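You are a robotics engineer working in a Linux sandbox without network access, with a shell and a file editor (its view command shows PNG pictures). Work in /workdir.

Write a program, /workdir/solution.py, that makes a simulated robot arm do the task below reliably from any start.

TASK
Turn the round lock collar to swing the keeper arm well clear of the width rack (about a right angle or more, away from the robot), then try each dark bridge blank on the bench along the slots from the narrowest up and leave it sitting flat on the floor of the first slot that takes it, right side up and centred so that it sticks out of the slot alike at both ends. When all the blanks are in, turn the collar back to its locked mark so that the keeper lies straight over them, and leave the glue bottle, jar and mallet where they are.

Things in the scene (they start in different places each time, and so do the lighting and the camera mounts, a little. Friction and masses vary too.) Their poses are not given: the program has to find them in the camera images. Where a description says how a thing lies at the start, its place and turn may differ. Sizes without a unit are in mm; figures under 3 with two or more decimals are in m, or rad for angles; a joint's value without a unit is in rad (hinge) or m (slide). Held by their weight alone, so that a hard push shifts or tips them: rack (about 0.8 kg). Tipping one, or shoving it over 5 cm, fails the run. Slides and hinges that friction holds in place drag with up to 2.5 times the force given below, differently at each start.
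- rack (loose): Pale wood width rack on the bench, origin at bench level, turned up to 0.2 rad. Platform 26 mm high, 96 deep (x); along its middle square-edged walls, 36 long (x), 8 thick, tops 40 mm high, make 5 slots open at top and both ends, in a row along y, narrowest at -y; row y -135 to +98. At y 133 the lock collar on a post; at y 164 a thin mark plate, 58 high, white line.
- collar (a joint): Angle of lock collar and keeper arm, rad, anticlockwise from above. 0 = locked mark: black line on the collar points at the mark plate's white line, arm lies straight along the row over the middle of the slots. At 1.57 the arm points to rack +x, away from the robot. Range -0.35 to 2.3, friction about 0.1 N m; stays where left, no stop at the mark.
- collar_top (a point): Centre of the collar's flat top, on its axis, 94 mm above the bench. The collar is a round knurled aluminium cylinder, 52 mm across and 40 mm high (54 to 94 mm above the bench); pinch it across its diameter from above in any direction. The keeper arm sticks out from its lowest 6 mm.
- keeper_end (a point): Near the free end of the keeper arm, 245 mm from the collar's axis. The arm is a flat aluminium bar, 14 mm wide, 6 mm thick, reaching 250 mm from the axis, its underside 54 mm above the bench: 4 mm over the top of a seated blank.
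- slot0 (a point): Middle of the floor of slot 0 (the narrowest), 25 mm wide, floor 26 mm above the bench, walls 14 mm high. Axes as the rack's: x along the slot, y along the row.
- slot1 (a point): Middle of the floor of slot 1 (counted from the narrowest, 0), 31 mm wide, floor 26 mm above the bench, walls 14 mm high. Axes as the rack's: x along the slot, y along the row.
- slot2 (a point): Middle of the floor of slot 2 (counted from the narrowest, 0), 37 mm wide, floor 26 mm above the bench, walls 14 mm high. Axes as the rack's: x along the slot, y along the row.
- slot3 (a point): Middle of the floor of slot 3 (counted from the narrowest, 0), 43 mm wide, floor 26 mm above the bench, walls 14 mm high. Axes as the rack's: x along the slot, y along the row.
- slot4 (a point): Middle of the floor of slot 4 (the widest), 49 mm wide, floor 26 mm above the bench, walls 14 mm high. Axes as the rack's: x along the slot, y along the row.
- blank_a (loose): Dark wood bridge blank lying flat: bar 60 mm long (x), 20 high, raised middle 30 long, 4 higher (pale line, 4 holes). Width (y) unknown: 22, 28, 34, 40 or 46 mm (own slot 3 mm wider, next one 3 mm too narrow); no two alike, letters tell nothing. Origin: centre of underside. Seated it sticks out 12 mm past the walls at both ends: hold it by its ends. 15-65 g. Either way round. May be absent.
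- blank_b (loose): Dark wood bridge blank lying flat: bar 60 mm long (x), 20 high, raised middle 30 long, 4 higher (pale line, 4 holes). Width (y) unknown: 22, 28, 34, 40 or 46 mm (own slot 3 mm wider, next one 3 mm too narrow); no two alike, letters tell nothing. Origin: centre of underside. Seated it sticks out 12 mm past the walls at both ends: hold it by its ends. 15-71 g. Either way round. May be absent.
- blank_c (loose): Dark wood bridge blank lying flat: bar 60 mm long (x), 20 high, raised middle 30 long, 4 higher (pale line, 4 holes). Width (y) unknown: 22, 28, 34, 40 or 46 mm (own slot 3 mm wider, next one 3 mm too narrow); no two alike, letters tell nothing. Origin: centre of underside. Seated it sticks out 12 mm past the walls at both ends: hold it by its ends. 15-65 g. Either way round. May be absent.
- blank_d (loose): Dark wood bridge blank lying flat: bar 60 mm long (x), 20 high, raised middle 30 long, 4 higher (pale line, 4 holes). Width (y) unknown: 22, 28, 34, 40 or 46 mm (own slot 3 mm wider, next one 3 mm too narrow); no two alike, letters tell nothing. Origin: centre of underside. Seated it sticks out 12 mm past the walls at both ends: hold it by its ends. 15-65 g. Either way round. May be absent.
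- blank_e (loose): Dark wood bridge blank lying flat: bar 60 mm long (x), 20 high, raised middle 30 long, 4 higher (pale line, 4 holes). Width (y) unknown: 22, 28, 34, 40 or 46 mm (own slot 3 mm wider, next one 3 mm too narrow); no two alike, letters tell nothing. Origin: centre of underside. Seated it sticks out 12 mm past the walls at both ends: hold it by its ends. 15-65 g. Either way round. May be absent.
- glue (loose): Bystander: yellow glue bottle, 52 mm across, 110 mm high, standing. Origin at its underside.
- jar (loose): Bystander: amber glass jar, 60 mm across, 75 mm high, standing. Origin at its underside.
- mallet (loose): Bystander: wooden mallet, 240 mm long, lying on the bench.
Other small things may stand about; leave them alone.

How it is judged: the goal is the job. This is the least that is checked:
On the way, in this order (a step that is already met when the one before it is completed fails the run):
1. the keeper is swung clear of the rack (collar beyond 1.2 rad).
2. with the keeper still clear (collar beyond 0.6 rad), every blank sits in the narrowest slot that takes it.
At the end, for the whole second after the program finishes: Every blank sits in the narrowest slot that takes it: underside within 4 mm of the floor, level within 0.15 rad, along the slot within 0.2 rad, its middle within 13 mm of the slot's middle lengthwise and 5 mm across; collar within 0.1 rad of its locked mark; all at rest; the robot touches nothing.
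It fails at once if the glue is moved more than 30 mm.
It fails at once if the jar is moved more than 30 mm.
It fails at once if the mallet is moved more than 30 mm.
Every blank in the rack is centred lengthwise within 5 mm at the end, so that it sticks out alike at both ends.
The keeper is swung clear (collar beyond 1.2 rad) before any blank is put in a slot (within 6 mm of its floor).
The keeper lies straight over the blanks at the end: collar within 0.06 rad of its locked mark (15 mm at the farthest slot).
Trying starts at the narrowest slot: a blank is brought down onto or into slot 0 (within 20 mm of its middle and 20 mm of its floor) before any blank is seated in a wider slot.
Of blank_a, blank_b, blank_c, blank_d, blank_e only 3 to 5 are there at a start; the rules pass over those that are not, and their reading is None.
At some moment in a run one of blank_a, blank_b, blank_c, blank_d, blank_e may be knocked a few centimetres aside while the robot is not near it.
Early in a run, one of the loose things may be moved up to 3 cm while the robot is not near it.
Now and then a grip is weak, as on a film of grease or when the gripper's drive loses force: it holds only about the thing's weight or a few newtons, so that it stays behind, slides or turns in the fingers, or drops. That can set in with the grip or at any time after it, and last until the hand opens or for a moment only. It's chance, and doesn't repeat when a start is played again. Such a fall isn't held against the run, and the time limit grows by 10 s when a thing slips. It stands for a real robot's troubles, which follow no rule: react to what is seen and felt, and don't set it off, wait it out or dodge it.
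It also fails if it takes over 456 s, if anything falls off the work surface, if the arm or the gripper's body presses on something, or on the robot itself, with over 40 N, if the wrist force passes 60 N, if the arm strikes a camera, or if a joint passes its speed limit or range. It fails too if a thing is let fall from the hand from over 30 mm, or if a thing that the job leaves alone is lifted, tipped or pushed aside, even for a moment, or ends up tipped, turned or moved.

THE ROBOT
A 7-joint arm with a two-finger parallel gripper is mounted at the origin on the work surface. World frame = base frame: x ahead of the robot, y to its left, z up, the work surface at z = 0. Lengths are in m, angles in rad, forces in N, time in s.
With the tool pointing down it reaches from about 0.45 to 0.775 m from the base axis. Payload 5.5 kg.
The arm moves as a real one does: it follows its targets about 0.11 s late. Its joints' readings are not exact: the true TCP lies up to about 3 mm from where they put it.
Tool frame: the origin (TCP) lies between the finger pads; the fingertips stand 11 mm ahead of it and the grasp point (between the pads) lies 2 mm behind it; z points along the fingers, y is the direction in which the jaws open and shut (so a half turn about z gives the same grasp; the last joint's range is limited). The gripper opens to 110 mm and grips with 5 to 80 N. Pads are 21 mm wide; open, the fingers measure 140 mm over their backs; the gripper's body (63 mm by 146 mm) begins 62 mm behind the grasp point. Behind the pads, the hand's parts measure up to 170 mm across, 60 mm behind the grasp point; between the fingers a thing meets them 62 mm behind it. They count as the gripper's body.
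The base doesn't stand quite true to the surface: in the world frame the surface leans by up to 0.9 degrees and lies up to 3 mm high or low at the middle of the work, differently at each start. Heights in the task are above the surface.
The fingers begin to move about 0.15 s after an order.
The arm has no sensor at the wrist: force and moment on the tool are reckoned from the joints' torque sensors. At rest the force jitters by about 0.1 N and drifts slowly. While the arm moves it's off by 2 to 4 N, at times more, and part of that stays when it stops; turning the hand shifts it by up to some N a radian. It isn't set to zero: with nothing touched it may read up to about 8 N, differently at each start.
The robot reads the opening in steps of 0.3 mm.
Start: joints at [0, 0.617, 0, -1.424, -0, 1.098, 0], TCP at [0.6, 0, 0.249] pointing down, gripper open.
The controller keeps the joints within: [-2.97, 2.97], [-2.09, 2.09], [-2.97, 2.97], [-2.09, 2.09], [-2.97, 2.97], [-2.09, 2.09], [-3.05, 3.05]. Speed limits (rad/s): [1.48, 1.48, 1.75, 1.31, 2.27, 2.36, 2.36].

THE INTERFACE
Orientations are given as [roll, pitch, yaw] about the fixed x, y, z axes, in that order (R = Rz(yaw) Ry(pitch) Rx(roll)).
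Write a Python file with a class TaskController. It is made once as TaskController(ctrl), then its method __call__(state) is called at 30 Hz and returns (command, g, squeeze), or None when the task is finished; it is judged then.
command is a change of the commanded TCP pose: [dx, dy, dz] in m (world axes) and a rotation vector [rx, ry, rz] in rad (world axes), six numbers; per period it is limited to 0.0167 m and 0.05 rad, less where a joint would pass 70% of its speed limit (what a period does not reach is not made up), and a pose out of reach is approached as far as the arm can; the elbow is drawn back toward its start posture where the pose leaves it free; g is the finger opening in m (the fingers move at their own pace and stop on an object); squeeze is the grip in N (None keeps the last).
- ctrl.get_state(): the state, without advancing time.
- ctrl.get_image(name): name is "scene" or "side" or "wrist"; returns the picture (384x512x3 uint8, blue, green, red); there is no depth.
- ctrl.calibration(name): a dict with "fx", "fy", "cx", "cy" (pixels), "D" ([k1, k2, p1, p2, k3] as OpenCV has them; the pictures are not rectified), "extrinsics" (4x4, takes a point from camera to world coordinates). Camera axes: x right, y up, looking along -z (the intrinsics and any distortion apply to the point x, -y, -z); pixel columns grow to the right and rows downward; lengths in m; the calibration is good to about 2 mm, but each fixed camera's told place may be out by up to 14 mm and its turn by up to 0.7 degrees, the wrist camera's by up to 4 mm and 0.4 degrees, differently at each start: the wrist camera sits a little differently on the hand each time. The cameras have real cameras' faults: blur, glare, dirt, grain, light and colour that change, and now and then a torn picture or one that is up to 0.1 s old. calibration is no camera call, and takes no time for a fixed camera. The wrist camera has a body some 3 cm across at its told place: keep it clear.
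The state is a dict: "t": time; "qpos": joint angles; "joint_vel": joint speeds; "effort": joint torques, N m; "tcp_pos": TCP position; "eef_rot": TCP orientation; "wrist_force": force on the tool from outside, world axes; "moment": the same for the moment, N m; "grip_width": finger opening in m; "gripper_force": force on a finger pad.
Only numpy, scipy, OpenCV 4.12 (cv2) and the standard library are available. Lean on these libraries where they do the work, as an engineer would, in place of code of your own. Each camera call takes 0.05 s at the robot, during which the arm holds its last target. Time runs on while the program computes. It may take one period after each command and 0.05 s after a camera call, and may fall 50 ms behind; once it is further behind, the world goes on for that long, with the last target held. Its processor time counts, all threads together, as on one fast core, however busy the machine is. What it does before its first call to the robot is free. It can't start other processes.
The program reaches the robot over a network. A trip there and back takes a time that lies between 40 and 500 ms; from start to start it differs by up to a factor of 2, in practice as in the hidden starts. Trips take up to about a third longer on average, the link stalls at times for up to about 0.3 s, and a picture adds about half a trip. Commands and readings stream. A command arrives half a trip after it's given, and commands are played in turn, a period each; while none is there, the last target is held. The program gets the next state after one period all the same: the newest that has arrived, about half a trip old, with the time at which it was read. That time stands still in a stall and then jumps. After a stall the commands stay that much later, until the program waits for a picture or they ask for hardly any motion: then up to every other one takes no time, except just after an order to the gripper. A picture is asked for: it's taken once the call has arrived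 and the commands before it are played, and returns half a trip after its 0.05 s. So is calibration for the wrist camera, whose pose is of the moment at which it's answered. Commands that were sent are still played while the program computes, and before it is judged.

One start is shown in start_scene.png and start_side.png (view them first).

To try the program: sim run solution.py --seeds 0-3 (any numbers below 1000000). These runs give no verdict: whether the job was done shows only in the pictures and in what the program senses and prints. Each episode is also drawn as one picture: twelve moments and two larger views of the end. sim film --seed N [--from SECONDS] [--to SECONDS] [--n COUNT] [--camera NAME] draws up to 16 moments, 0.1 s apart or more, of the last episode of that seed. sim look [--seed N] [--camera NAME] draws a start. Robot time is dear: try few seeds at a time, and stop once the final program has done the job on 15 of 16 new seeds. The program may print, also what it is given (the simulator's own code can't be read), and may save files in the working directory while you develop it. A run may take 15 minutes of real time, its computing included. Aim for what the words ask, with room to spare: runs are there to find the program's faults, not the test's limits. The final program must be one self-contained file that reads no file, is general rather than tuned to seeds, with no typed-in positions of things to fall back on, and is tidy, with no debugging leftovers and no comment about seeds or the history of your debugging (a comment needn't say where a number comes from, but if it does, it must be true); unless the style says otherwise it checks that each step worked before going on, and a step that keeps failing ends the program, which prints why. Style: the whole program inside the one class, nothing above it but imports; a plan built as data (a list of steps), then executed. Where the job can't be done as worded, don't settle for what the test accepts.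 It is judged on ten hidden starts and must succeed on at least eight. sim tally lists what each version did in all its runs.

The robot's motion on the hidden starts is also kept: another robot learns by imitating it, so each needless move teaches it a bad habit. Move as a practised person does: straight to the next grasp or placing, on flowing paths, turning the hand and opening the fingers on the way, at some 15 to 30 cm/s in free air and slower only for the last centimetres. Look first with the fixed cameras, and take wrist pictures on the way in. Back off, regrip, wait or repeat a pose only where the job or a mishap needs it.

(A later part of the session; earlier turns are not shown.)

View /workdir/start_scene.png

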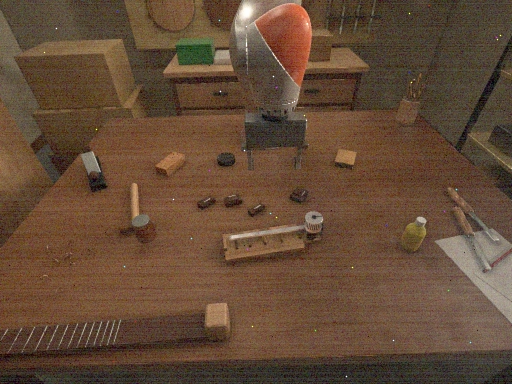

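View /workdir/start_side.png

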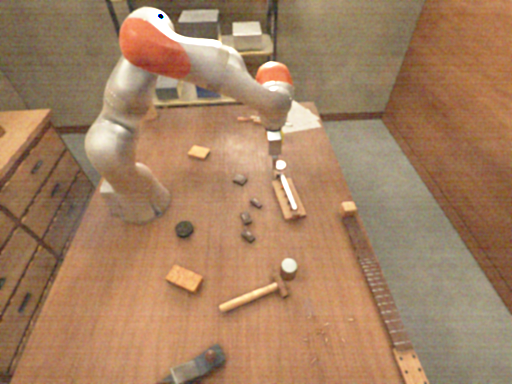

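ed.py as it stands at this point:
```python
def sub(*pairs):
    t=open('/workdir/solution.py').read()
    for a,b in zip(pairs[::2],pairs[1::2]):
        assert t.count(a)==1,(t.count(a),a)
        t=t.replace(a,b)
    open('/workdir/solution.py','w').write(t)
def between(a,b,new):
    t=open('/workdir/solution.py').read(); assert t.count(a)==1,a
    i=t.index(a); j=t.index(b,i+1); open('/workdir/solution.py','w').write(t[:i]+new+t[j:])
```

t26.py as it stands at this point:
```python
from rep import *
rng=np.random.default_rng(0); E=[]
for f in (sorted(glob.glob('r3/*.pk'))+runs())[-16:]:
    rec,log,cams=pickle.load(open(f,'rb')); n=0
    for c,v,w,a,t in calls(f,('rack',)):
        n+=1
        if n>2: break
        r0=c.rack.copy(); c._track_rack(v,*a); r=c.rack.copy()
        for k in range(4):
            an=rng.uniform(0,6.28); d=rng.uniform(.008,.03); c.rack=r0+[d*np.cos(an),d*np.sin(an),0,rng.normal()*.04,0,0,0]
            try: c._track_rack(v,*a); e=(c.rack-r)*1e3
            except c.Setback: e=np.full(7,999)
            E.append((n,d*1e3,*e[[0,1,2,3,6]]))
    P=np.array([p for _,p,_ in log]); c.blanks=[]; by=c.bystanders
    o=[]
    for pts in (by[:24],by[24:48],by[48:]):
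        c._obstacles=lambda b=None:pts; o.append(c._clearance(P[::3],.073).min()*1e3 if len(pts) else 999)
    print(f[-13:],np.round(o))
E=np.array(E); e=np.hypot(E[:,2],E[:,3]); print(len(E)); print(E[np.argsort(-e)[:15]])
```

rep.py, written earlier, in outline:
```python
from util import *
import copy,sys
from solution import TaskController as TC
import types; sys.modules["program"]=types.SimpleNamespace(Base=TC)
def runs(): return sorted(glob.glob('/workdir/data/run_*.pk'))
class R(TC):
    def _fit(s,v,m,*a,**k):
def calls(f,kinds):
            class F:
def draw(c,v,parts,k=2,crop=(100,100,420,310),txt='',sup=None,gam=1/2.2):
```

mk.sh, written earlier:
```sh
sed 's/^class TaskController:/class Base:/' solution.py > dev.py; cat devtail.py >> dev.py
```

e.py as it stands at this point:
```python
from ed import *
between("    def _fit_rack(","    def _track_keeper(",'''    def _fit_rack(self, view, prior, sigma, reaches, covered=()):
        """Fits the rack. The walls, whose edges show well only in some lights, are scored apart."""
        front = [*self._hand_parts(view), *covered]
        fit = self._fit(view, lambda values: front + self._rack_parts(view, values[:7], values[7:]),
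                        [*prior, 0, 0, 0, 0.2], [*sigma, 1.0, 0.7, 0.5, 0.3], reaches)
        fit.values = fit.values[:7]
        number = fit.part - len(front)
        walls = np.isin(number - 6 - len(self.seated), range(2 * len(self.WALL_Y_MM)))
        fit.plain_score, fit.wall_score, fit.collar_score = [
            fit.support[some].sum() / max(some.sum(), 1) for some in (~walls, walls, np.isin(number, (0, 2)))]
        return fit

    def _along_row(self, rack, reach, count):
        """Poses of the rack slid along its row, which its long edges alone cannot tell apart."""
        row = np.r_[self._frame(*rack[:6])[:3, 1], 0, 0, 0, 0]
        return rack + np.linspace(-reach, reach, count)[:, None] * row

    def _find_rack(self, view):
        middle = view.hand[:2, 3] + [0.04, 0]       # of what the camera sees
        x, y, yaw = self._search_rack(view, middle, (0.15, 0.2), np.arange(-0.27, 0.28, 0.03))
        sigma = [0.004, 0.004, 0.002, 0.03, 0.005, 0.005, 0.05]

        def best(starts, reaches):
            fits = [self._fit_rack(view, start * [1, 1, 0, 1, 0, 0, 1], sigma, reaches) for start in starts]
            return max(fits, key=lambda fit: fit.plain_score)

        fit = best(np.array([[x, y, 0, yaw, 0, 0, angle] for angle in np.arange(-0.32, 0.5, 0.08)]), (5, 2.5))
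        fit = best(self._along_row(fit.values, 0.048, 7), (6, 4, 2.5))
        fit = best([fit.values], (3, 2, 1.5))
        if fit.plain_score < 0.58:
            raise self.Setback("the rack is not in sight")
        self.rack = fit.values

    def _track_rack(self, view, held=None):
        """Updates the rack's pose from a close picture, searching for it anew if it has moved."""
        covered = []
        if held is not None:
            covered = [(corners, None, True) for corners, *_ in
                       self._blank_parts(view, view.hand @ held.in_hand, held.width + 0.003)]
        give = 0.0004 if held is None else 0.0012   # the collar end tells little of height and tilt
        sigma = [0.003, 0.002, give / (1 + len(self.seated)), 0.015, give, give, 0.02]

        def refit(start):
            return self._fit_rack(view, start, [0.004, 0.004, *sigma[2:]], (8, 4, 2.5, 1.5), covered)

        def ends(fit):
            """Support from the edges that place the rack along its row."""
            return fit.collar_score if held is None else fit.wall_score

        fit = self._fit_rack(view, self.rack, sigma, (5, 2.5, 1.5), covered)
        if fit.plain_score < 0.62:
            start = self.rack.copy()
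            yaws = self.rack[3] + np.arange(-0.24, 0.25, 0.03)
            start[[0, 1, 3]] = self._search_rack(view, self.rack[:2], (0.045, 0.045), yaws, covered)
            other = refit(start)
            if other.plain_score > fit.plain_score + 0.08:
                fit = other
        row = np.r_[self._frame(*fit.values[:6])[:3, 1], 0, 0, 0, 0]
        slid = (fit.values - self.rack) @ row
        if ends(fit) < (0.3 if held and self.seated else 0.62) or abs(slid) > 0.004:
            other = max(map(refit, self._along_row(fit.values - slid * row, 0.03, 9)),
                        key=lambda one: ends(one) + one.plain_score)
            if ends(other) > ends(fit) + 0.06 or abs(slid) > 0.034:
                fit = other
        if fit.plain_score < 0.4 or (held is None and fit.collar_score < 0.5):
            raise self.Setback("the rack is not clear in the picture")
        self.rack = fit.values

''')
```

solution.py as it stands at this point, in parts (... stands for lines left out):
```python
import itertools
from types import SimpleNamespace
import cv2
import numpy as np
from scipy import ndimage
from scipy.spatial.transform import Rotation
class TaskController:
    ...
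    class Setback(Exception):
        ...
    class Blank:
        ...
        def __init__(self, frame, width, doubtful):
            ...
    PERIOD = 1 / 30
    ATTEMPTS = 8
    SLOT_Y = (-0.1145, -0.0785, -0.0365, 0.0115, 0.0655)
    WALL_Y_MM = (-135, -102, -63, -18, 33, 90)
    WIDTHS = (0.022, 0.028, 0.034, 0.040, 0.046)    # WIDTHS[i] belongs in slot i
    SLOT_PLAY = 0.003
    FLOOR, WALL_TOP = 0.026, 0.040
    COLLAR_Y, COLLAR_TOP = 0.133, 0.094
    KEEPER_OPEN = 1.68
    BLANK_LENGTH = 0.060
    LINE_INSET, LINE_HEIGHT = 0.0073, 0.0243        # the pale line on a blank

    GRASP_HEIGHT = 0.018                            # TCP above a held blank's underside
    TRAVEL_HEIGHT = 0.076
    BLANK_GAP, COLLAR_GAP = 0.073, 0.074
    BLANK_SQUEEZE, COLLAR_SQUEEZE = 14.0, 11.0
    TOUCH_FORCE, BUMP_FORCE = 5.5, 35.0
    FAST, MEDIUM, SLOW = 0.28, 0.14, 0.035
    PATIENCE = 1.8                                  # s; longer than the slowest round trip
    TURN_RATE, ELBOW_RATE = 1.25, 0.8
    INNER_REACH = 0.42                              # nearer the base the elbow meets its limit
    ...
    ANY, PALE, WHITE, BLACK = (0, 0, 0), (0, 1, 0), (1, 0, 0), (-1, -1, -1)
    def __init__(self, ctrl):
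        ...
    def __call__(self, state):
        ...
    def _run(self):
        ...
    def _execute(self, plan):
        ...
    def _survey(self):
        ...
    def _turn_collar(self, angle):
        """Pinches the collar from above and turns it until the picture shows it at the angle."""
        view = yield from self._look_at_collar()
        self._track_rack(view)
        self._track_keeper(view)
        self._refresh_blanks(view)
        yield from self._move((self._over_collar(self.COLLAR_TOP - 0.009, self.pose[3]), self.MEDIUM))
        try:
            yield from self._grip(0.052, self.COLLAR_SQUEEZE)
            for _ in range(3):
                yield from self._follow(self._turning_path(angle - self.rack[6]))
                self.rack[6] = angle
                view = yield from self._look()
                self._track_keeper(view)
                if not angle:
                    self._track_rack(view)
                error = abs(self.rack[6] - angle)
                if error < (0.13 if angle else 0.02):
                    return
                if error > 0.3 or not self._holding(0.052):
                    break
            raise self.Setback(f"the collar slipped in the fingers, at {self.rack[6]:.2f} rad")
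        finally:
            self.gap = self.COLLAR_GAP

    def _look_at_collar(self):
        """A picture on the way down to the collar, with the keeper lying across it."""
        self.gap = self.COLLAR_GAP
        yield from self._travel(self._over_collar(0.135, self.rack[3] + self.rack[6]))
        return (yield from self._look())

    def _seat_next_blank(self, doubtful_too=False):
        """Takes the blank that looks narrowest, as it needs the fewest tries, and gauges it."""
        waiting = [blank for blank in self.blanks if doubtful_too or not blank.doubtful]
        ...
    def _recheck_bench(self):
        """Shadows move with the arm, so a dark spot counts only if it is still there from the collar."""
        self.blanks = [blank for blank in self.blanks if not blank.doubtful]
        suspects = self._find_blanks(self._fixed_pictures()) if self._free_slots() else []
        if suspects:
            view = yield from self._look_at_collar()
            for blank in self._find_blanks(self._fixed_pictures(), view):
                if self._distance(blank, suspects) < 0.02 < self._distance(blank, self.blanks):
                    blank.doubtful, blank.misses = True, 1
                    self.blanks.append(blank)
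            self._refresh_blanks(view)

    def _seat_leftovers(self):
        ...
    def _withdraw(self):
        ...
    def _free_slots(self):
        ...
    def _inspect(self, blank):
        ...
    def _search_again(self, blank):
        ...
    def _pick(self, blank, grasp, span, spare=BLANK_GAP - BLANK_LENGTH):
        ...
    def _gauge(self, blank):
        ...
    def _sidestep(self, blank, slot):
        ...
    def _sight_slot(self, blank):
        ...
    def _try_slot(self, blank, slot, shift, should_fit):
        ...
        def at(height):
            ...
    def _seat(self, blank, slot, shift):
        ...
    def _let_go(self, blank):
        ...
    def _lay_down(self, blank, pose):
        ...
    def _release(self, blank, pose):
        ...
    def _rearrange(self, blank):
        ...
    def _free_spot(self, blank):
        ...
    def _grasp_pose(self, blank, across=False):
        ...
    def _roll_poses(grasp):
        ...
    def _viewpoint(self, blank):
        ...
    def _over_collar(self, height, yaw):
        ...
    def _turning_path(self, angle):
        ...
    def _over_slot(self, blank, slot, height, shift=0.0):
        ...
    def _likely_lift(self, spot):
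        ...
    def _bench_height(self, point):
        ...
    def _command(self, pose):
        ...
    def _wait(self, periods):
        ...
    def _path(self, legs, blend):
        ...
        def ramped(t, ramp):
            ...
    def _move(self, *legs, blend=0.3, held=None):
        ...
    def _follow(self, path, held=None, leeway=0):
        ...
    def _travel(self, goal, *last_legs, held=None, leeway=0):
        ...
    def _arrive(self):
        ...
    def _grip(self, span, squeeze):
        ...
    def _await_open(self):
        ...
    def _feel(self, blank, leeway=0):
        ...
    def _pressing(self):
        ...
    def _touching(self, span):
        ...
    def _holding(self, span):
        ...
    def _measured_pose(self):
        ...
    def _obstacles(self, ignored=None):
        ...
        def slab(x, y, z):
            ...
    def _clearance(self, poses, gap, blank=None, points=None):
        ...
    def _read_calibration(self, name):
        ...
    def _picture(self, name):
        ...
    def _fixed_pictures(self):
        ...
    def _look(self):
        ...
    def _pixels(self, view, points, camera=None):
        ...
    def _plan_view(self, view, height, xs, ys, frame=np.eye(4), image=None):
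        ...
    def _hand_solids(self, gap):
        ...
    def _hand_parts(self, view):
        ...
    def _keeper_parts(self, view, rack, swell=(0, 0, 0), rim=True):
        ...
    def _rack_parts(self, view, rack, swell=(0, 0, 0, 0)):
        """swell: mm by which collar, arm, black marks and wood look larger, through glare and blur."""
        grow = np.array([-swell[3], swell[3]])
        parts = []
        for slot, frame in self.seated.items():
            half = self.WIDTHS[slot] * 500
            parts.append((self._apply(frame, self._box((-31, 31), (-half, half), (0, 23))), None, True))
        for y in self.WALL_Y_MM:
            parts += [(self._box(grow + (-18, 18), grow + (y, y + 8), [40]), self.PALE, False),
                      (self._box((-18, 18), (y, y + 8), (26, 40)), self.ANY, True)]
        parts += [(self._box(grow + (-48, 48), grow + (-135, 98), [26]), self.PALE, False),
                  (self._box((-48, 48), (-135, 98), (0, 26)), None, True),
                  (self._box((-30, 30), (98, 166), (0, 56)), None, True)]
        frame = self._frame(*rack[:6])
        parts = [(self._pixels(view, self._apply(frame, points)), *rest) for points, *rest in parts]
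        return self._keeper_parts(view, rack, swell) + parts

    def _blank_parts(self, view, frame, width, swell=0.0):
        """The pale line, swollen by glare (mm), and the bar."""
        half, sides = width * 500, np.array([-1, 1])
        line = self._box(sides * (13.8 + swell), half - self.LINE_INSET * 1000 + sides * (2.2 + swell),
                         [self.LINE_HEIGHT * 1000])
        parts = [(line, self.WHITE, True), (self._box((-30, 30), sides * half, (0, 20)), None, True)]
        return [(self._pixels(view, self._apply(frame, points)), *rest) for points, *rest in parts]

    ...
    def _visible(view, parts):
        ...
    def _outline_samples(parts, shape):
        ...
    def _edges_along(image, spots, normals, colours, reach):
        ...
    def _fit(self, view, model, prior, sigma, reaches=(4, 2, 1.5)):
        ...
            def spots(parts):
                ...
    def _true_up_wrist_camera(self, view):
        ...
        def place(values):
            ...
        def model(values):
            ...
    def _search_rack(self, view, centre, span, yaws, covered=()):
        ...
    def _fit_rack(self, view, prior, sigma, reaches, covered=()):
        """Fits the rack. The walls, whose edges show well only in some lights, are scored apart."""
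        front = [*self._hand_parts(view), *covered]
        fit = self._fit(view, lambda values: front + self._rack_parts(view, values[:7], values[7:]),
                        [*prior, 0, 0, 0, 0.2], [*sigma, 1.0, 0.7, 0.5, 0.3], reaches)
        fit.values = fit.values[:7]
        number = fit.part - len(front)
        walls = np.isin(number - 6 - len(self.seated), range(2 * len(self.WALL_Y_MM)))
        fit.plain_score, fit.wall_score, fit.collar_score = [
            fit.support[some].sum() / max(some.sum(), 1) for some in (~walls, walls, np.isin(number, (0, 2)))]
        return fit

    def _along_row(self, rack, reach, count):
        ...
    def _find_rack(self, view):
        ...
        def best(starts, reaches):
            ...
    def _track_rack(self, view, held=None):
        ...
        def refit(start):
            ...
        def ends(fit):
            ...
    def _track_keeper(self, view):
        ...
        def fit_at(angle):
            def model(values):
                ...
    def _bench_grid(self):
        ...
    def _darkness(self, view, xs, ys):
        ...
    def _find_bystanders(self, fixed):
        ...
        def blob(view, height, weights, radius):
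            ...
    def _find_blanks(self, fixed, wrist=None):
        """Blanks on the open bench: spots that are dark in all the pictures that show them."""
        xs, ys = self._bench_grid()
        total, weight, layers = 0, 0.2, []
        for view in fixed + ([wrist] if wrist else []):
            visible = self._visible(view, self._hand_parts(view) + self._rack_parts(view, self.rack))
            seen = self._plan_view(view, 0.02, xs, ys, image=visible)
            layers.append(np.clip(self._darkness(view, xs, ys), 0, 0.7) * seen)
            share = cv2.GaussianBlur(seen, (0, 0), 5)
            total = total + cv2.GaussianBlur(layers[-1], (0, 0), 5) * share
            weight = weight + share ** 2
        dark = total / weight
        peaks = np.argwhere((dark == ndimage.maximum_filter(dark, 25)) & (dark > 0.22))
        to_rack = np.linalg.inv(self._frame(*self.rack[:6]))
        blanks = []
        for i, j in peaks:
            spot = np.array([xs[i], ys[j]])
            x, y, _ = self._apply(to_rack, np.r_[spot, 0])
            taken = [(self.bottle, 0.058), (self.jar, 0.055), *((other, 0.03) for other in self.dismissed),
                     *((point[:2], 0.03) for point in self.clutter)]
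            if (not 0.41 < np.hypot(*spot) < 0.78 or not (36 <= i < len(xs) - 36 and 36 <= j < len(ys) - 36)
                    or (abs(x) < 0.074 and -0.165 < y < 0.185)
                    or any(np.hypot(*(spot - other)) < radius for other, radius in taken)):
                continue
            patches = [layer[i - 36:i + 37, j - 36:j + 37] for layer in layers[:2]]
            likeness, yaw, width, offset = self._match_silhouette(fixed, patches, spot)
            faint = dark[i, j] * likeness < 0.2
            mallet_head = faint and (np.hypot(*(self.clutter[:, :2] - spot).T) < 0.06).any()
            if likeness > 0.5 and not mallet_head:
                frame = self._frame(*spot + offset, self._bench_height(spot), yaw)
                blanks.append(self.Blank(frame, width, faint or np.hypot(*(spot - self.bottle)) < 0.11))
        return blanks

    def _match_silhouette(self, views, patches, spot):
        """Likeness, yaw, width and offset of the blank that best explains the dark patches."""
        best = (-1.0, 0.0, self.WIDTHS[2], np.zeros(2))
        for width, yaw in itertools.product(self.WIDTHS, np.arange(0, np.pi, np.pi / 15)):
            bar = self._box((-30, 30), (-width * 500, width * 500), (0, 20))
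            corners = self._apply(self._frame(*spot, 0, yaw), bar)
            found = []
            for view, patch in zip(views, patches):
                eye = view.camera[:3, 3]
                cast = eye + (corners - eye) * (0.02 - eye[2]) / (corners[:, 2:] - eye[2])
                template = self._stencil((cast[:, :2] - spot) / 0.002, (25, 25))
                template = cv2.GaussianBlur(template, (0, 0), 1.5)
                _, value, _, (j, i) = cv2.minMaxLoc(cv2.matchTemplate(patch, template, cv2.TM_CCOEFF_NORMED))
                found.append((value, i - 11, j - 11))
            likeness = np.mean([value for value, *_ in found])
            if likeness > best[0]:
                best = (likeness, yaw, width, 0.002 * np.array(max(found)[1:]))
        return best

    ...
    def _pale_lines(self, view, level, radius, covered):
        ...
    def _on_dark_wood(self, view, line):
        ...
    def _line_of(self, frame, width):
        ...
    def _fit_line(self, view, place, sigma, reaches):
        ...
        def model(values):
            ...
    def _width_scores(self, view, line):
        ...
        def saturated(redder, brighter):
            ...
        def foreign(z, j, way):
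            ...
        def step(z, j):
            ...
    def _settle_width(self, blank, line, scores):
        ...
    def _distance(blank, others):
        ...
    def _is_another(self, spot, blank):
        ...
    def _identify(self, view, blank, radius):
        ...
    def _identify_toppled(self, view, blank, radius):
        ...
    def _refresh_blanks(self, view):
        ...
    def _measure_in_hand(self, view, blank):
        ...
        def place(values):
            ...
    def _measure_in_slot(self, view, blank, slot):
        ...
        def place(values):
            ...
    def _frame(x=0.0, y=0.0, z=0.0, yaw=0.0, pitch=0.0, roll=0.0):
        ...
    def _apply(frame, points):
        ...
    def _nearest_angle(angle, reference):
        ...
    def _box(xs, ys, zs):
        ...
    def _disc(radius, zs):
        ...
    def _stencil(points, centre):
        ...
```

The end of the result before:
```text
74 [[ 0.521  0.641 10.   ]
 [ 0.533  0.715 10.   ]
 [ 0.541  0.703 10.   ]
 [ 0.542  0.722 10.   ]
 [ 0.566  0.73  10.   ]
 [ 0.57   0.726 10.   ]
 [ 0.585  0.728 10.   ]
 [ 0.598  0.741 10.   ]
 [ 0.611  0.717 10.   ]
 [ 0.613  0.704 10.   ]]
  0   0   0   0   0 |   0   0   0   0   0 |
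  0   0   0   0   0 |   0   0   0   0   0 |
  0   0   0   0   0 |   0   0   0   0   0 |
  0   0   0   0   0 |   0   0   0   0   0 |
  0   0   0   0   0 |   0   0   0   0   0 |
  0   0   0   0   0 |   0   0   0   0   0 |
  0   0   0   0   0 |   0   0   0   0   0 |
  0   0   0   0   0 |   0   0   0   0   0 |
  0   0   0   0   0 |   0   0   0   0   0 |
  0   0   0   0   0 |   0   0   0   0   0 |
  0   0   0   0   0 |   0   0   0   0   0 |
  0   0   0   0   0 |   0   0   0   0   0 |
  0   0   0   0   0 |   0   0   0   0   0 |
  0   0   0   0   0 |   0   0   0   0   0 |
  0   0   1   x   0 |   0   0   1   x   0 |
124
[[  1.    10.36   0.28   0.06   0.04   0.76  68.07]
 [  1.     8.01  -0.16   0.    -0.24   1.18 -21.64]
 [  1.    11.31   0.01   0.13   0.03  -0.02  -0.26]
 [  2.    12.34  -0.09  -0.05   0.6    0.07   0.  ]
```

```bash
cd /workdir && python3 -c "
import cv2,numpy as np
o=[]
for f in ('pics/film_72_200.png','pics/film_73_200.png'):
    im=cv2.imread(f); t=[im[225*r:225*r+225,300*c:300*c+300] for r in range(3) for c in range(4)]
    o.append(np.vstack([np.vstack([cv2.resize(x[:14,:100],None,fx=4,fy=1.5),cv2.resize(x[115:155,120:220],None,fx=4,fy=4,interpolation=cv2.INTER_CUBIC)]) for x in t[5:]]))
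cv2.imwrite('m.png',np.hstack(o))"
```

View /workdir/m.png

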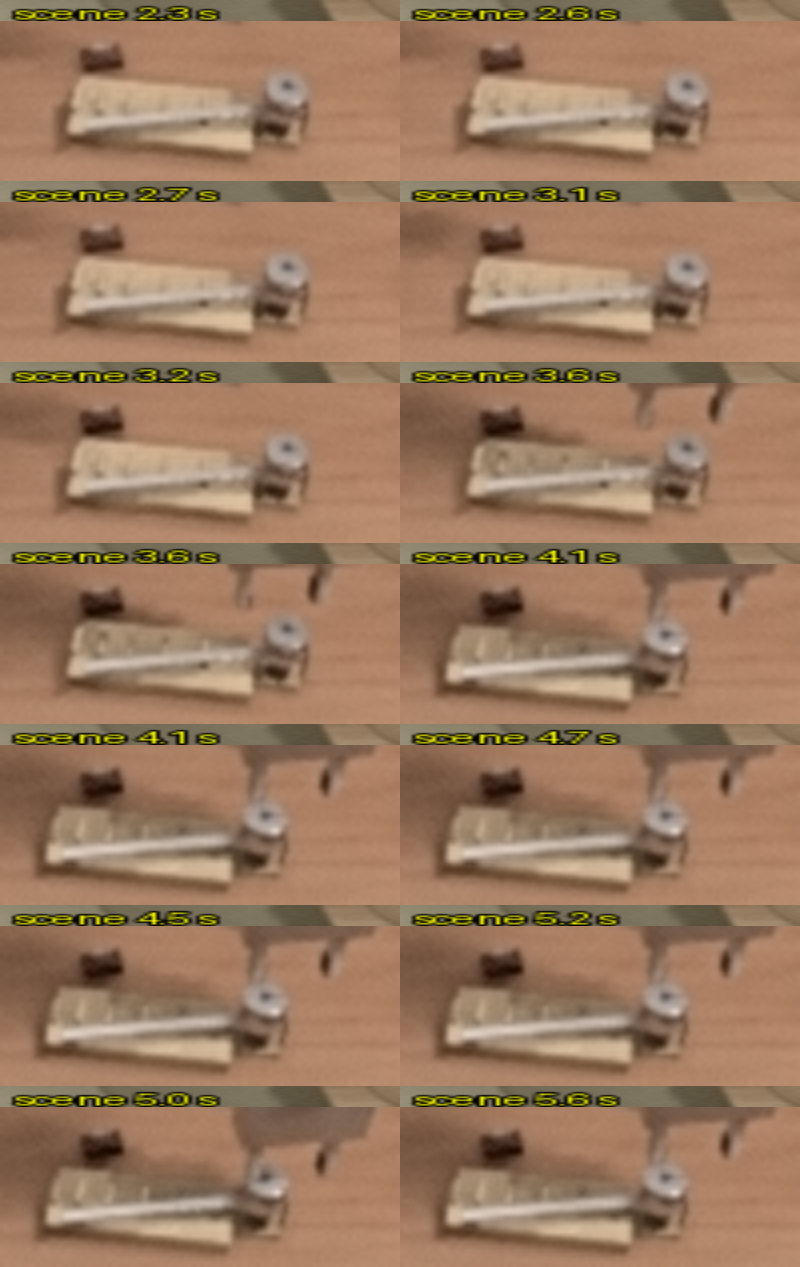

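```bash
cd /workdir && cat > e.py <<'E'
from ed import *
between("    def _along_row(","    def _track_rack(",'''    def _find_rack(self, view):
        middle = view.hand[:2, 3] + [0.04, 0]       # of what the camera sees
        x, y, yaw = self._search_rack(view, middle, (0.15, 0.2), np.arange(-0.27, 0.28, 0.03))
        sigma = [0.004, 0.004, 0.002, 0.03, 0.005, 0.005, 0.05]
        fits = [self._fit_rack(view, [x, y, 0, yaw, 0, 0, angle], sigma, (5, 2.5))
                for angle in np.arange(-0.32, 0.5, 0.08)]
        best = max(fits, key=lambda fit: fit.plain_score)
        fit = self._fit_rack(view, best.values * [1, 1, 0, 1, 0, 0, 1], sigma, (3, 2, 1.5))
        if fit.plain_score < 0.55:
            raise self.Setback("the rack is not in sight")
        self.rack = fit.values

''')
sub("""        if ends(fit) < (0.3 if held and self.seated else 0.62) or abs(slid) > 0.004:
            other = max(map(refit, self._along_row(fit.values - slid * row, 0.03, 9)),
""","""        convincing = 0.5 if held is None else 0.3 if self.seated else 0.62
        if ends(fit) < convincing or abs(slid) > 0.004:
            other = max((refit(fit.values + (shift - slid) * row) for shift in np.linspace(-0.03, 0.03, 9)),
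""","fit.collar_score < 0.5)","fit.collar_score < 0.42)",
"BLANK_GAP, COLLAR_GAP = 0.073, 0.074","BLANK_GAP, COLLAR_GAP, FULL_GAP = 0.073, 0.074, 0.11",
"""        view = yield from self._look_at_collar()
        self._track_rack(view)
        self._track_keeper(view)
        self._refresh_blanks(view)
        yield from self._move((self._over_collar(self.COLLAR_TOP - 0.009, self.pose[3]), self.MEDIUM))
""","""        yield from self._reach_collar(wary=not self.seated)
""",
"""    def _look_at_collar(self):
        \"\"\"A picture on the way down to the collar, with the keeper lying across it.\"\"\"
        self.gap = self.COLLAR_GAP
""","""    def _reach_collar(self, wary):
        \"\"\"Brings the fingers round the collar.

        Early on, the rack may be moved even after the picture on the way down. A wary approach
        therefore keeps the fingers wide open and looks again before they close.
        \"\"\"
        def grasp():
            return self._over_collar(self.COLLAR_TOP - 0.009, self.pose[3])

        view = yield from self._look_at_collar(self.FULL_GAP if wary else self.COLLAR_GAP)
        self._track_rack(view)
        self._track_keeper(view)
        self._refresh_blanks(view)
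        yield from self._move((grasp(), self.MEDIUM))
        if wary:
            view = yield from self._look()
            self._track_rack(view)
            self._track_keeper(view)
            if np.linalg.norm(grasp() - self.pose) > 0.002:
                yield from self._move((grasp(), self.MEDIUM))

    def _look_at_collar(self, gap=COLLAR_GAP):
        \"\"\"A picture on the way down to the collar, with the keeper lying across it.\"\"\"
        self.gap = gap
""")
E
python3 e.py; python3 t26.py | tail -16 | head -4; sh mk.sh; mv data/run_* r3/; sim run dev.py --seeds 200,204,205
```

```text
124
[[  1.    10.36   0.28   0.06   0.04   0.76  68.07]
 [  1.     8.01  -0.16   0.    -0.24   1.18 -21.64]
 [  1.    11.31   0.01   0.13   0.03  -0.02  -0.26]
seed 200: ran (51.65 s, 2.02 s of it while the program computed)
  peaks (forces smoothed over 0.04 s; joint_speed as a share of its limit): {'wrist_N': 26.37, 'joint_speed': 0.56}
  printed:
      4.2   rack d [-0.5  0.9 -0.3  0.9 -0.1  0.1 -2.6] abs [ 4.1 -6.1  1.7] 0.78
      4.2   keeper 0.238 [-0.3 -0.4]
      5.5   rack d [  9.3 -27.2  -0.1  -0.4  -0.1   0.1  18.5] abs [ 4.  -6.1  1.8] 0.27
      5.5   keeper 0.257 [ 0.1 -0.8]
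      9.3   keeper 1.659 [-0.4  0.1]
     12.7 identify True [0.3988 0.2566 0.0027] 0.022 -> 0.022 0.0 (1.75, 0.75)
     16.9   in hand True 0.022 [  0.  -0. -18.] [ -0.4   0.2 -20.2] (2.65, 0.84)
     16.9   rack d [ 1.1 -1.1  0.8 -1.9  0.2  0.2  0. ] abs [ 4.8 -5.9  2. ] 0.72
     18.3   try 0 0.0 True True [0.0]
     19.7   in slot 0 [-0.2  0.2] fz 0.4
     22.1 identify True [0.4145 0.0929 0.0035] 0.028 -> 0.028 0.0 (2.25, 0.84)
     25.7   in hand True 0.028 [ -0.1   0.1 -18.1] [ -0.1   0.2 -20.6] (3.27, 1.01)
     25.7   rack d [-0.   0.6 -1.4  0.6  0.3  0.4  0. ] abs [ 3.4 -5.6  2.4] 0.83
     26.7   try 1 0.0 True True [-0.4]
     27.9   in slot 1 [-0.2 -0.8] fz -1.1
     30.1 identify True [ 0.531  -0.0997  0.0025] 0.034 -> 0.034 0.0 (1.73, 0.66)
     33.7   in hand True 0.034 [  0.1   0.1 -18. ] [ -0.2  -0.1 -19. ] (2.63, 0.58)
     33.7   rack d [-0.2 -0.1 -0.3 -0.7  0.2 -0.1  0. ] abs [ 3.1 -5.3  2.3] 0.82
     34.7   try 2 0.0 True True [-0.9]
     35.9   in slot 2 [-0.1 -0.1] fz 0.1
     42.0 identify False [0.624  0.352  0.0036] 0.022 -> 0.022 0.0 None
     42.7 identify False [0.624  0.352  0.0036] 0.022 -> 0.022 0.0 None
     44.7   rack d [-1.9  0.9  0.  -3.1  0.   0.1  1.6] abs [ 3.1 -5.3  2.4] 0.77
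     44.7   keeper 1.663 [-0.2 -0.3]
     48.4   keeper 0.011 [ 0.1 -0.1]
     48.4   rack d [ 1.2  0.   0.   8.4 -0.2  0.1 -8.7] abs [ 3.1 -5.5  2.5] 0.73
    done: slots [0, 1, 2] filled, collar at 0.002 rad
    saved data/run_1799225022.90.pk
seed 204: ran (63.18 s, 1.38 s of it while the program computed)
  peaks (forces smoothed over 0.04 s; joint_speed as a share of its limit): {'wrist_N': 26.32, 'joint_speed': 0.57}
  printed:
      3.6   rack d [-0.9 -0.8 -0.7  0.8 -0.1  0.2  0.4] abs [ 1.4 -5.3 -0.2] 0.79
      3.6   keeper 0.075 [-0.  -0.7]
      4.8   rack d [ 0.3  0.1 -0.   3.8 -0.1  0.2 -4.5] abs [ 1.3 -5.4 -0. ] 0.68
      4.8   keeper 0.072 [-0.2 -0.5]
      7.7   keeper 1.686 [ 1.1 -0.4]
     11.1 identify True [ 0.3803 -0.3158  0.0004] 0.022 -> 0.022 0.0 (1.9, 0.19)
     11.1 identify True [ 0.4345 -0.2184  0.0006] 0.04 -> 0.04 0.0 (2.28, 0.96)
     14.5   in hand True 0.028 [  0.   -0.  -18.1] [  2.7   0.1 -18.7] (3.11, 0.5)
     14.5   rack d [-0.   1.2  0.9 -0.1  0.2  0.   0. ] abs [ 2.2 -5.2 -0. ] 0.73
     15.7   try 0 0.0 False False [11.8]
     17.0   try 1 0.0 True True [1.1]
     18.2   in slot 1 [-0.5  0.6] fz 1.3
     20.9 identify True [0.4675 0.3108 0.0013] 0.022 -> 0.022 0.0 (2.16, 0.76)
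     24.9   in hand True 0.022 [  0.   -0.  -18.1] [ -0.2   0.1 -16.3] (3.44, 1.13)
     24.9   rack d [-0.1  0.1  0.   0.4  0.2 -0.3  0. ] abs [ 2.2 -5.  -0.3] 0.86
     25.7   try 0 0.0 True True [-0.0]
     26.8   in slot 0 [-0.5  0.9] fz -0.1
     29.1 identify True [ 0.4338 -0.2183  0.0016] 0.04 -> 0.04 0.0 (2.48, 0.73)
     32.4   in hand True 0.04 [  0.   -0.  -18.1] [  0.3   0.4 -21. ] (3.78, 1.16)
     32.4   rack d [-0.6 -0.4  0.7 -2.  -0.1  0.   0. ] abs [ 2.9 -5.  -0.3] 0.86
     33.2   try 2 0.0 False False [25.1]
     34.7   try 3 0.0 True True [-0.2]
     35.8   in slot 3 [-0.4 -0. ] fz 1.6
     37.5 identify True [0.4534 0.0727 0.002 ] 0.046 -> 0.046 0.0 (2.32, 0.71)
     38.5 identify True [0.4538 0.0728 0.0021] 0.046 -> 0.046 0.0 (2.44, 0.88)
     41.4   in hand True 0.046 [ -0.  -0. -18.] [ -0.3   0.2 -17.8] (3.3, 1.15)
     41.4   rack d [ 0.4  3.  -0.2  0.8  0.  -0.3  0. ] abs [ 2.8 -5.  -0.6] 0.86
     42.2   try 2 0.0 False False [14.2]
     44.5   try 4 0.0 True False [8.3]
     45.6   try 4 -0.0018 True False [8.0]
     46.6   try 4 0.0018 True False [22.8]
    48.8 s, seat blank 4: the blank looks narrow enough but catches on slot 4
     49.9 identify True [0.4759 0.0244 0.0021] 0.046 -> 0.046 0.0 (2.39, 0.98)
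     52.7   in hand True 0.046 [  0.  -0. -18.] [ -0.3   0.3 -18. ] (3.46, 1.12)
     52.7   rack d [ -1.8  -2.3  -0.  -11.4   0.1   0.3   4.7] abs [ 2.7 -4.9 -0.3] 0.75
     53.5   try 4 0.0 True True [0.5]
     54.6   in slot 4 [-0.5  0.2] fz 0.8
     56.6   rack d [-0.8  0.2  0.  -0.7 -0.   0.1  2. ] abs [ 2.7 -4.9 -0.2] 0.75
     56.6   keeper 1.695 [ 0.3 -0.3]
     60.0   keeper 0.008 [-0.3 -0.6]
     60.0   rack d [  2.2   0.3   0.   15.1  -0.1   0.1 -16.1] abs [ 2.7 -5.  -0.1] 0.73
    done: slots [0, 1, 3, 4] filled, collar at -0.008 rad
    saved data/run_1799225031.22.pk
seed 205: ran (44.03 s, 1.3 s of it while the program computed)
  peaks (forces smoothed over 0.04 s; joint_speed as a share of its limit): {'wrist_N': 19.74, 'joint_speed': 0.57}
  printed:
      3.8   rack d [-1.2  0.3 -0.   5.7 -0.2  0.2 -3.4] abs [ 0.9 -3.  -5.7] 0.74
      3.8   keeper -0.175 [-0.2 -0.7]
      5.0   rack d [ 0.5  0.6  0.6  2.2 -0.1  0.1 -1.4] abs [ 1.5 -3.1 -5.6] 0.66
      5.0   keeper -0.173 [-0.5 -0.5]
      8.2   keeper 1.684 [ 1.1 -1.3]
     11.1 identify True [ 0.5125 -0.1807  0.0017] 0.022 -> 0.022 0.0 (2.4, 0.98)
     14.2   in hand True 0.022 [ -0.   -0.  -18.1] [ -0.1  -0.2 -18.4] (3.55, 1.12)
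     14.2   rack d [ 1.6  1.8  0.3 -4.9  0.5  0.5  0. ] abs [ 1.8 -2.6 -5.1] 0.71
     15.6   try 0 0.0 True True [0.1]
     16.8   in slot 0 [0.2 0. ] fz 1.6
     20.1 identify True [ 0.3778  0.2442 -0.0006] 0.028 -> 0.028 0.0 (1.95, 0.74)
     24.4   in hand True 0.028 [  0.    0.1 -18.1] [  0.3  -0.3 -16.9] (2.75, 0.92)
     24.4   rack d [-0.3 -0.1  0.6 -3.   0.7  0.1  0. ] abs [ 2.4 -2.  -5. ] 0.84
     25.3   try 1 0.0 True True [1.0]
     26.4   in slot 1 [0.  0.6] fz 1.9
     29.0 identify True [ 0.4456 -0.0469  0.0017] 0.034 -> 0.034 0.0 (2.1, 0.52)
     32.5   in hand True 0.034 [  0.1  -0.  -18.1] [ -0.   -0.1 -18.8] (3.05, 0.83)
     32.5   rack d [-0.5  0.1 -0.9  1.2  0.   0.2  0. ] abs [ 1.5 -2.  -4.8] 0.85
     33.5   try 2 0.0 True True [1.7]
     34.6   in slot 2 [ 0.1 -0.2] fz 1.6
     37.4   rack d [-2.7  0.1  0.  -3.8 -0.   0.1 -1. ] abs [ 1.5 -2.  -4.7] 0.74
     37.4   keeper 1.687 [ 0.1 -0.5]
     41.0   keeper 0.011 [-0.3 -0.7]
     41.0   rack d [ 1.3  0.6 -0.   8.7 -0.1  0.1 -9.3] abs [ 1.5 -2.  -4.6] 0.71
    done: slots [0, 1, 2] filled, collar at 0.001 rad
    saved data/run_1799225018.57.pk
seed 200 drawn, picture: /workdir/pics/film_76_200.png
seed 204 drawn, picture: /workdir/pics/film_76_204.png
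seed 205 drawn, picture: /workdir/pics/film_76_205.png
3 run
```

```bash
cd /workdir && cat > t35.py <<'E'
from rep import *
ims=[]
for c,v,w,a,t in calls('data/run_1799225031.22.pk',('rack',)):
    if 32<t<53:
        ims.append(draw(c,v,c._rack_parts(v,c.rack),crop=(110,0,410,300))); c._track_rack(v,*a); print(len(c.fits),[(round(f.wall_score,2),round(f.plain_score,2)) for f in c.fits]); ims.append(draw(c,v,c.fits[0].parts,crop=(110,0,410,300)))
sheet(ims[0::2]+ims[1::2],3)
D=[]
for f in sorted(glob.glob('r3/*.pk'))+runs():
    for c,v,w,a,t in calls(f,('identify',)):
        if a[1]>.03: D.append((round(float(np.hypot(*(a[0].frame[:2,3]-c.bottle))),3),a[0].doubtful))
print(sorted(set(D))[:20])
E
python3 t35.py
```

View /workdir/m.png

```text
1 [(np.float64(0.41), np.float64(0.86))]
1 [(np.float64(0.31), np.float64(0.86))]
1 [(np.float64(0.34), np.float64(0.75))]
[(0.049, True), (0.062, np.True_), (0.095, False), (0.139, np.False_), (0.141, False), (0.166, False), (0.175, False), (0.178, False), (0.195, False), (0.197, np.False_), (0.198, False), (0.209, False), (0.211, False), (0.216, np.False_), (0.218, False), (0.219, np.False_), (0.237, np.False_), (0.238, np.False_), (0.244, False), (0.252, False)]
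```

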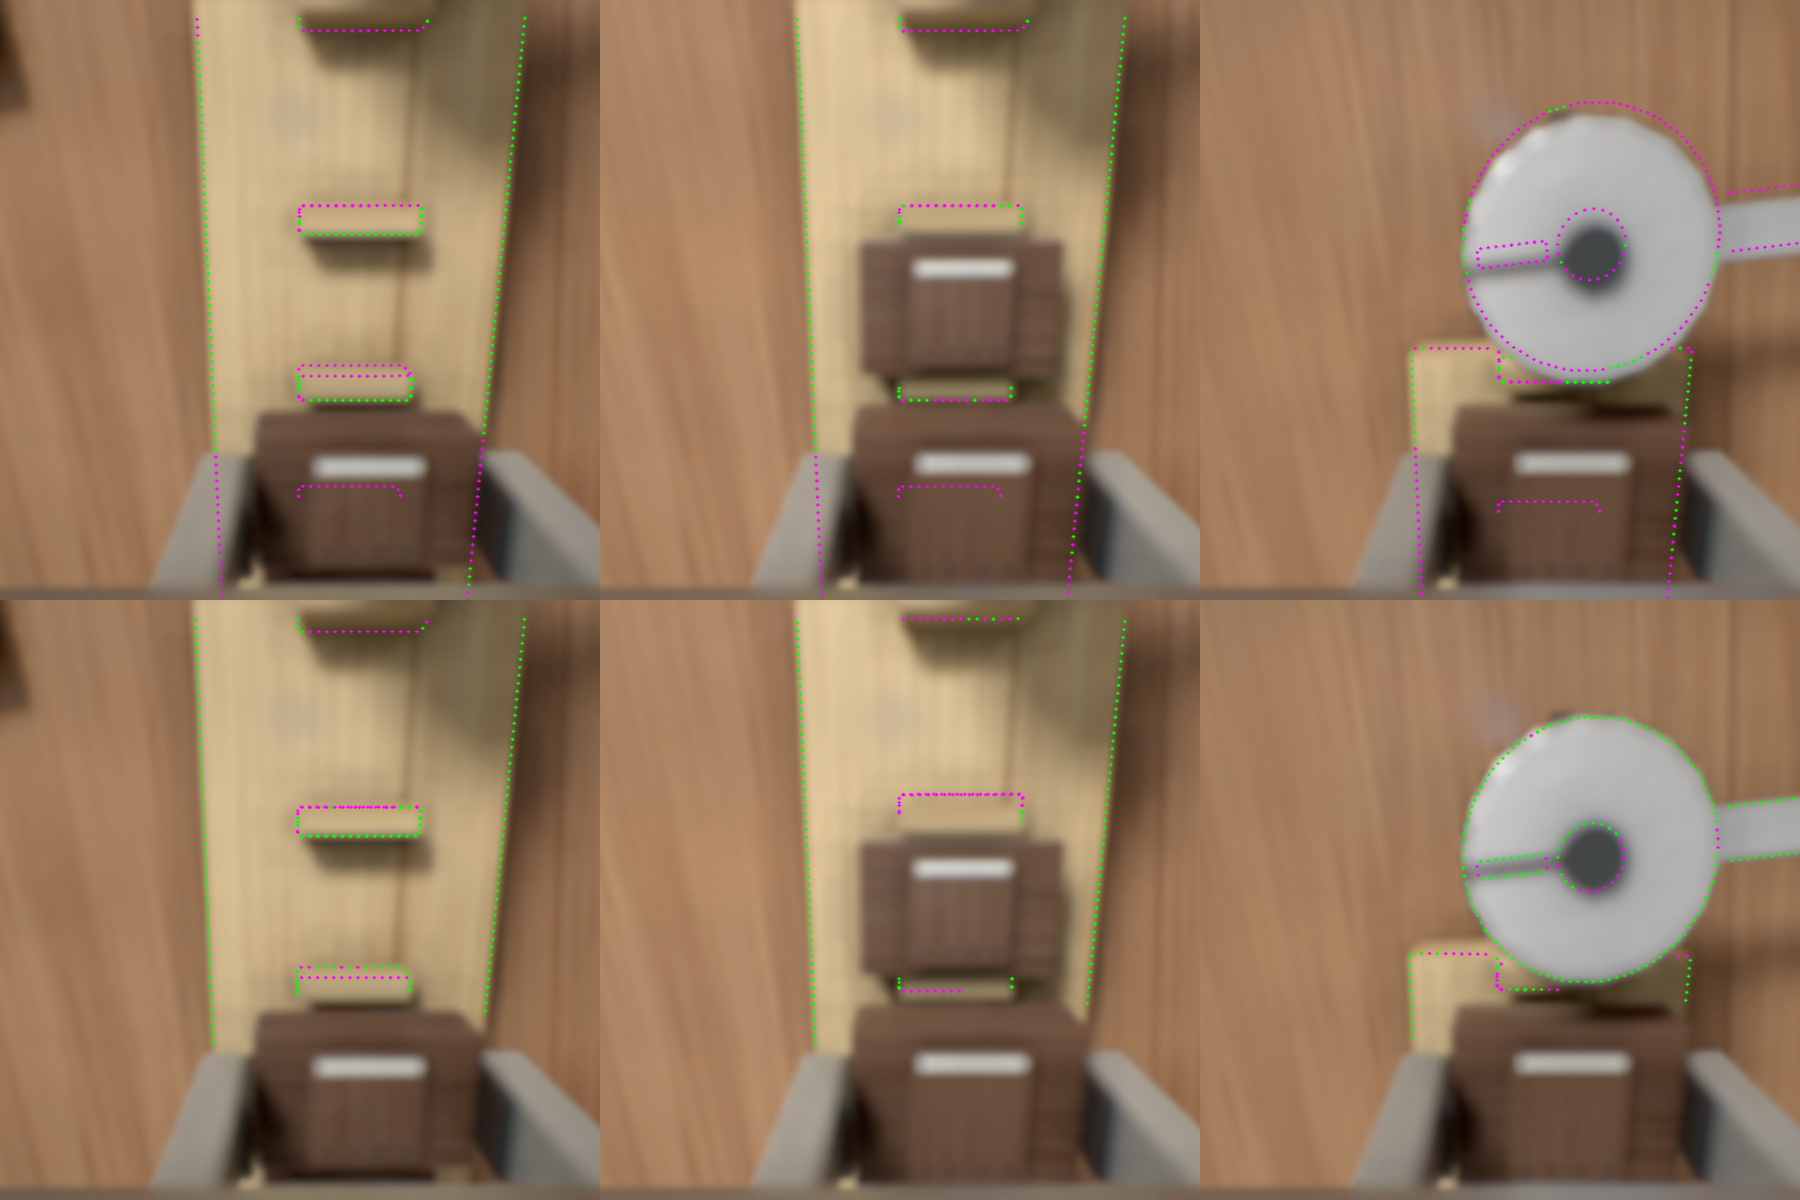

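```bash
cd /workdir && cp solution.py prev.py && cat > e.py <<'E'
from ed import *
sub("""            parts.append((self._apply(frame, self._box((-31, 31), (-half, half), (0, 23))), None, True))
""","""            parts += [(self._apply(frame, self._line_outline(self.WIDTHS[slot], swell[3])), self.WHITE, True),
                      (self._apply(frame, self._box((-31, 31), (-half, half), (0, 23))), None, True)]
""",
"""        half, sides = width * 500, np.array([-1, 1])
        line = self._box(sides * (13.8 + swell), half - self.LINE_INSET * 1000 + sides * (2.2 + swell),
                         [self.LINE_HEIGHT * 1000])
        parts = [(line, self.WHITE, True), (self._box((-30, 30), sides * half, (0, 20)), None, True)]
""","""        bar = self._box((-30, 30), (-width * 500, width * 500), (0, 20))
        parts = [(self._line_outline(width, swell), self.WHITE, True), (bar, None, True)]
""",
"    def _blank_parts(self","""    def _line_outline(self, width, swell):
        sides, middle = np.array([-1, 1]), (width / 2 - self.LINE_INSET) * 1000
        return self._box(sides * (13.8 + swell), middle + sides * (2.2 + swell), [self.LINE_HEIGHT * 1000])

    def _blank_parts(self""",
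"np.isin(number - 6 - len(self.seated), range(2 * len(self.WALL_Y_MM)))","np.isin(number - 6, range(2 * (len(self.seated) + len(self.WALL_Y_MM))))",
'"""Fits the rack. The walls, whose edges show well only in some lights, are scored apart."""','"""Fits the rack. Walls and seated blanks, which show well only in some lights, are scored apart."""',
"(self.bottle, 0.058)","(self.bottle, 0.075)")
E
python3 e.py; cat > t36.py <<'E'
from rep import *
import prev
A=[]
for f in (sorted(glob.glob('r3/*.pk'))+runs())[-22:]:
    for c,v,w,a,t in calls(f,('rack',)):
        if not a or not c.seated: continue
        r0=c.rack.copy(); row=c._frame(*r0[:6])[:3,1]; c._track_rack(v,*a); n=len(c.fits); r1=c.rack.copy()
        p=prev.TaskController(c.ctrl); p.rack=r0.copy(); p.seated=c.seated; p._track_rack(v,*a)
        A.append(((r1-r0)[:3]@row*1e3,(p.rack-r0)[:3]@row*1e3,(r1-r0)[2]*1e3,(p.rack-r0)[2]*1e3,n,c.fits[0].wall_score))
A=np.array(A); print(len(A),A.std(0),A.mean(0)); print(A[np.argsort(-abs(A[:,:2]).max(1))[:10]])
E
python3 t36.py
```

```text
61 [0.44 0.59 0.55 0.58 1.14 0.11] [ 0.04  0.1   0.07 -0.11  1.15  0.54]
[[-0.33  3.02  0.17 -0.17  1.    0.42]
 [-2.46 -2.46 -0.04 -0.04  1.    0.34]
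 [ 0.97  0.97 -0.65 -0.65  1.    0.58]
 [ 0.65  0.65  0.05  0.05  1.    0.32]
 [ 0.4   0.63 -0.79 -1.41  1.    0.41]
 [ 0.63  0.63  0.05  0.05  1.    0.4 ]
 [-0.01  0.61 -0.2  -2.09  1.    0.49]
 [-0.11 -0.59  0.18  0.21  1.    0.54]
 [ 0.59  0.59  0.8   0.8   1.    0.55]
 [-0.41 -0.58  0.48  0.33  1.    0.61]]
```

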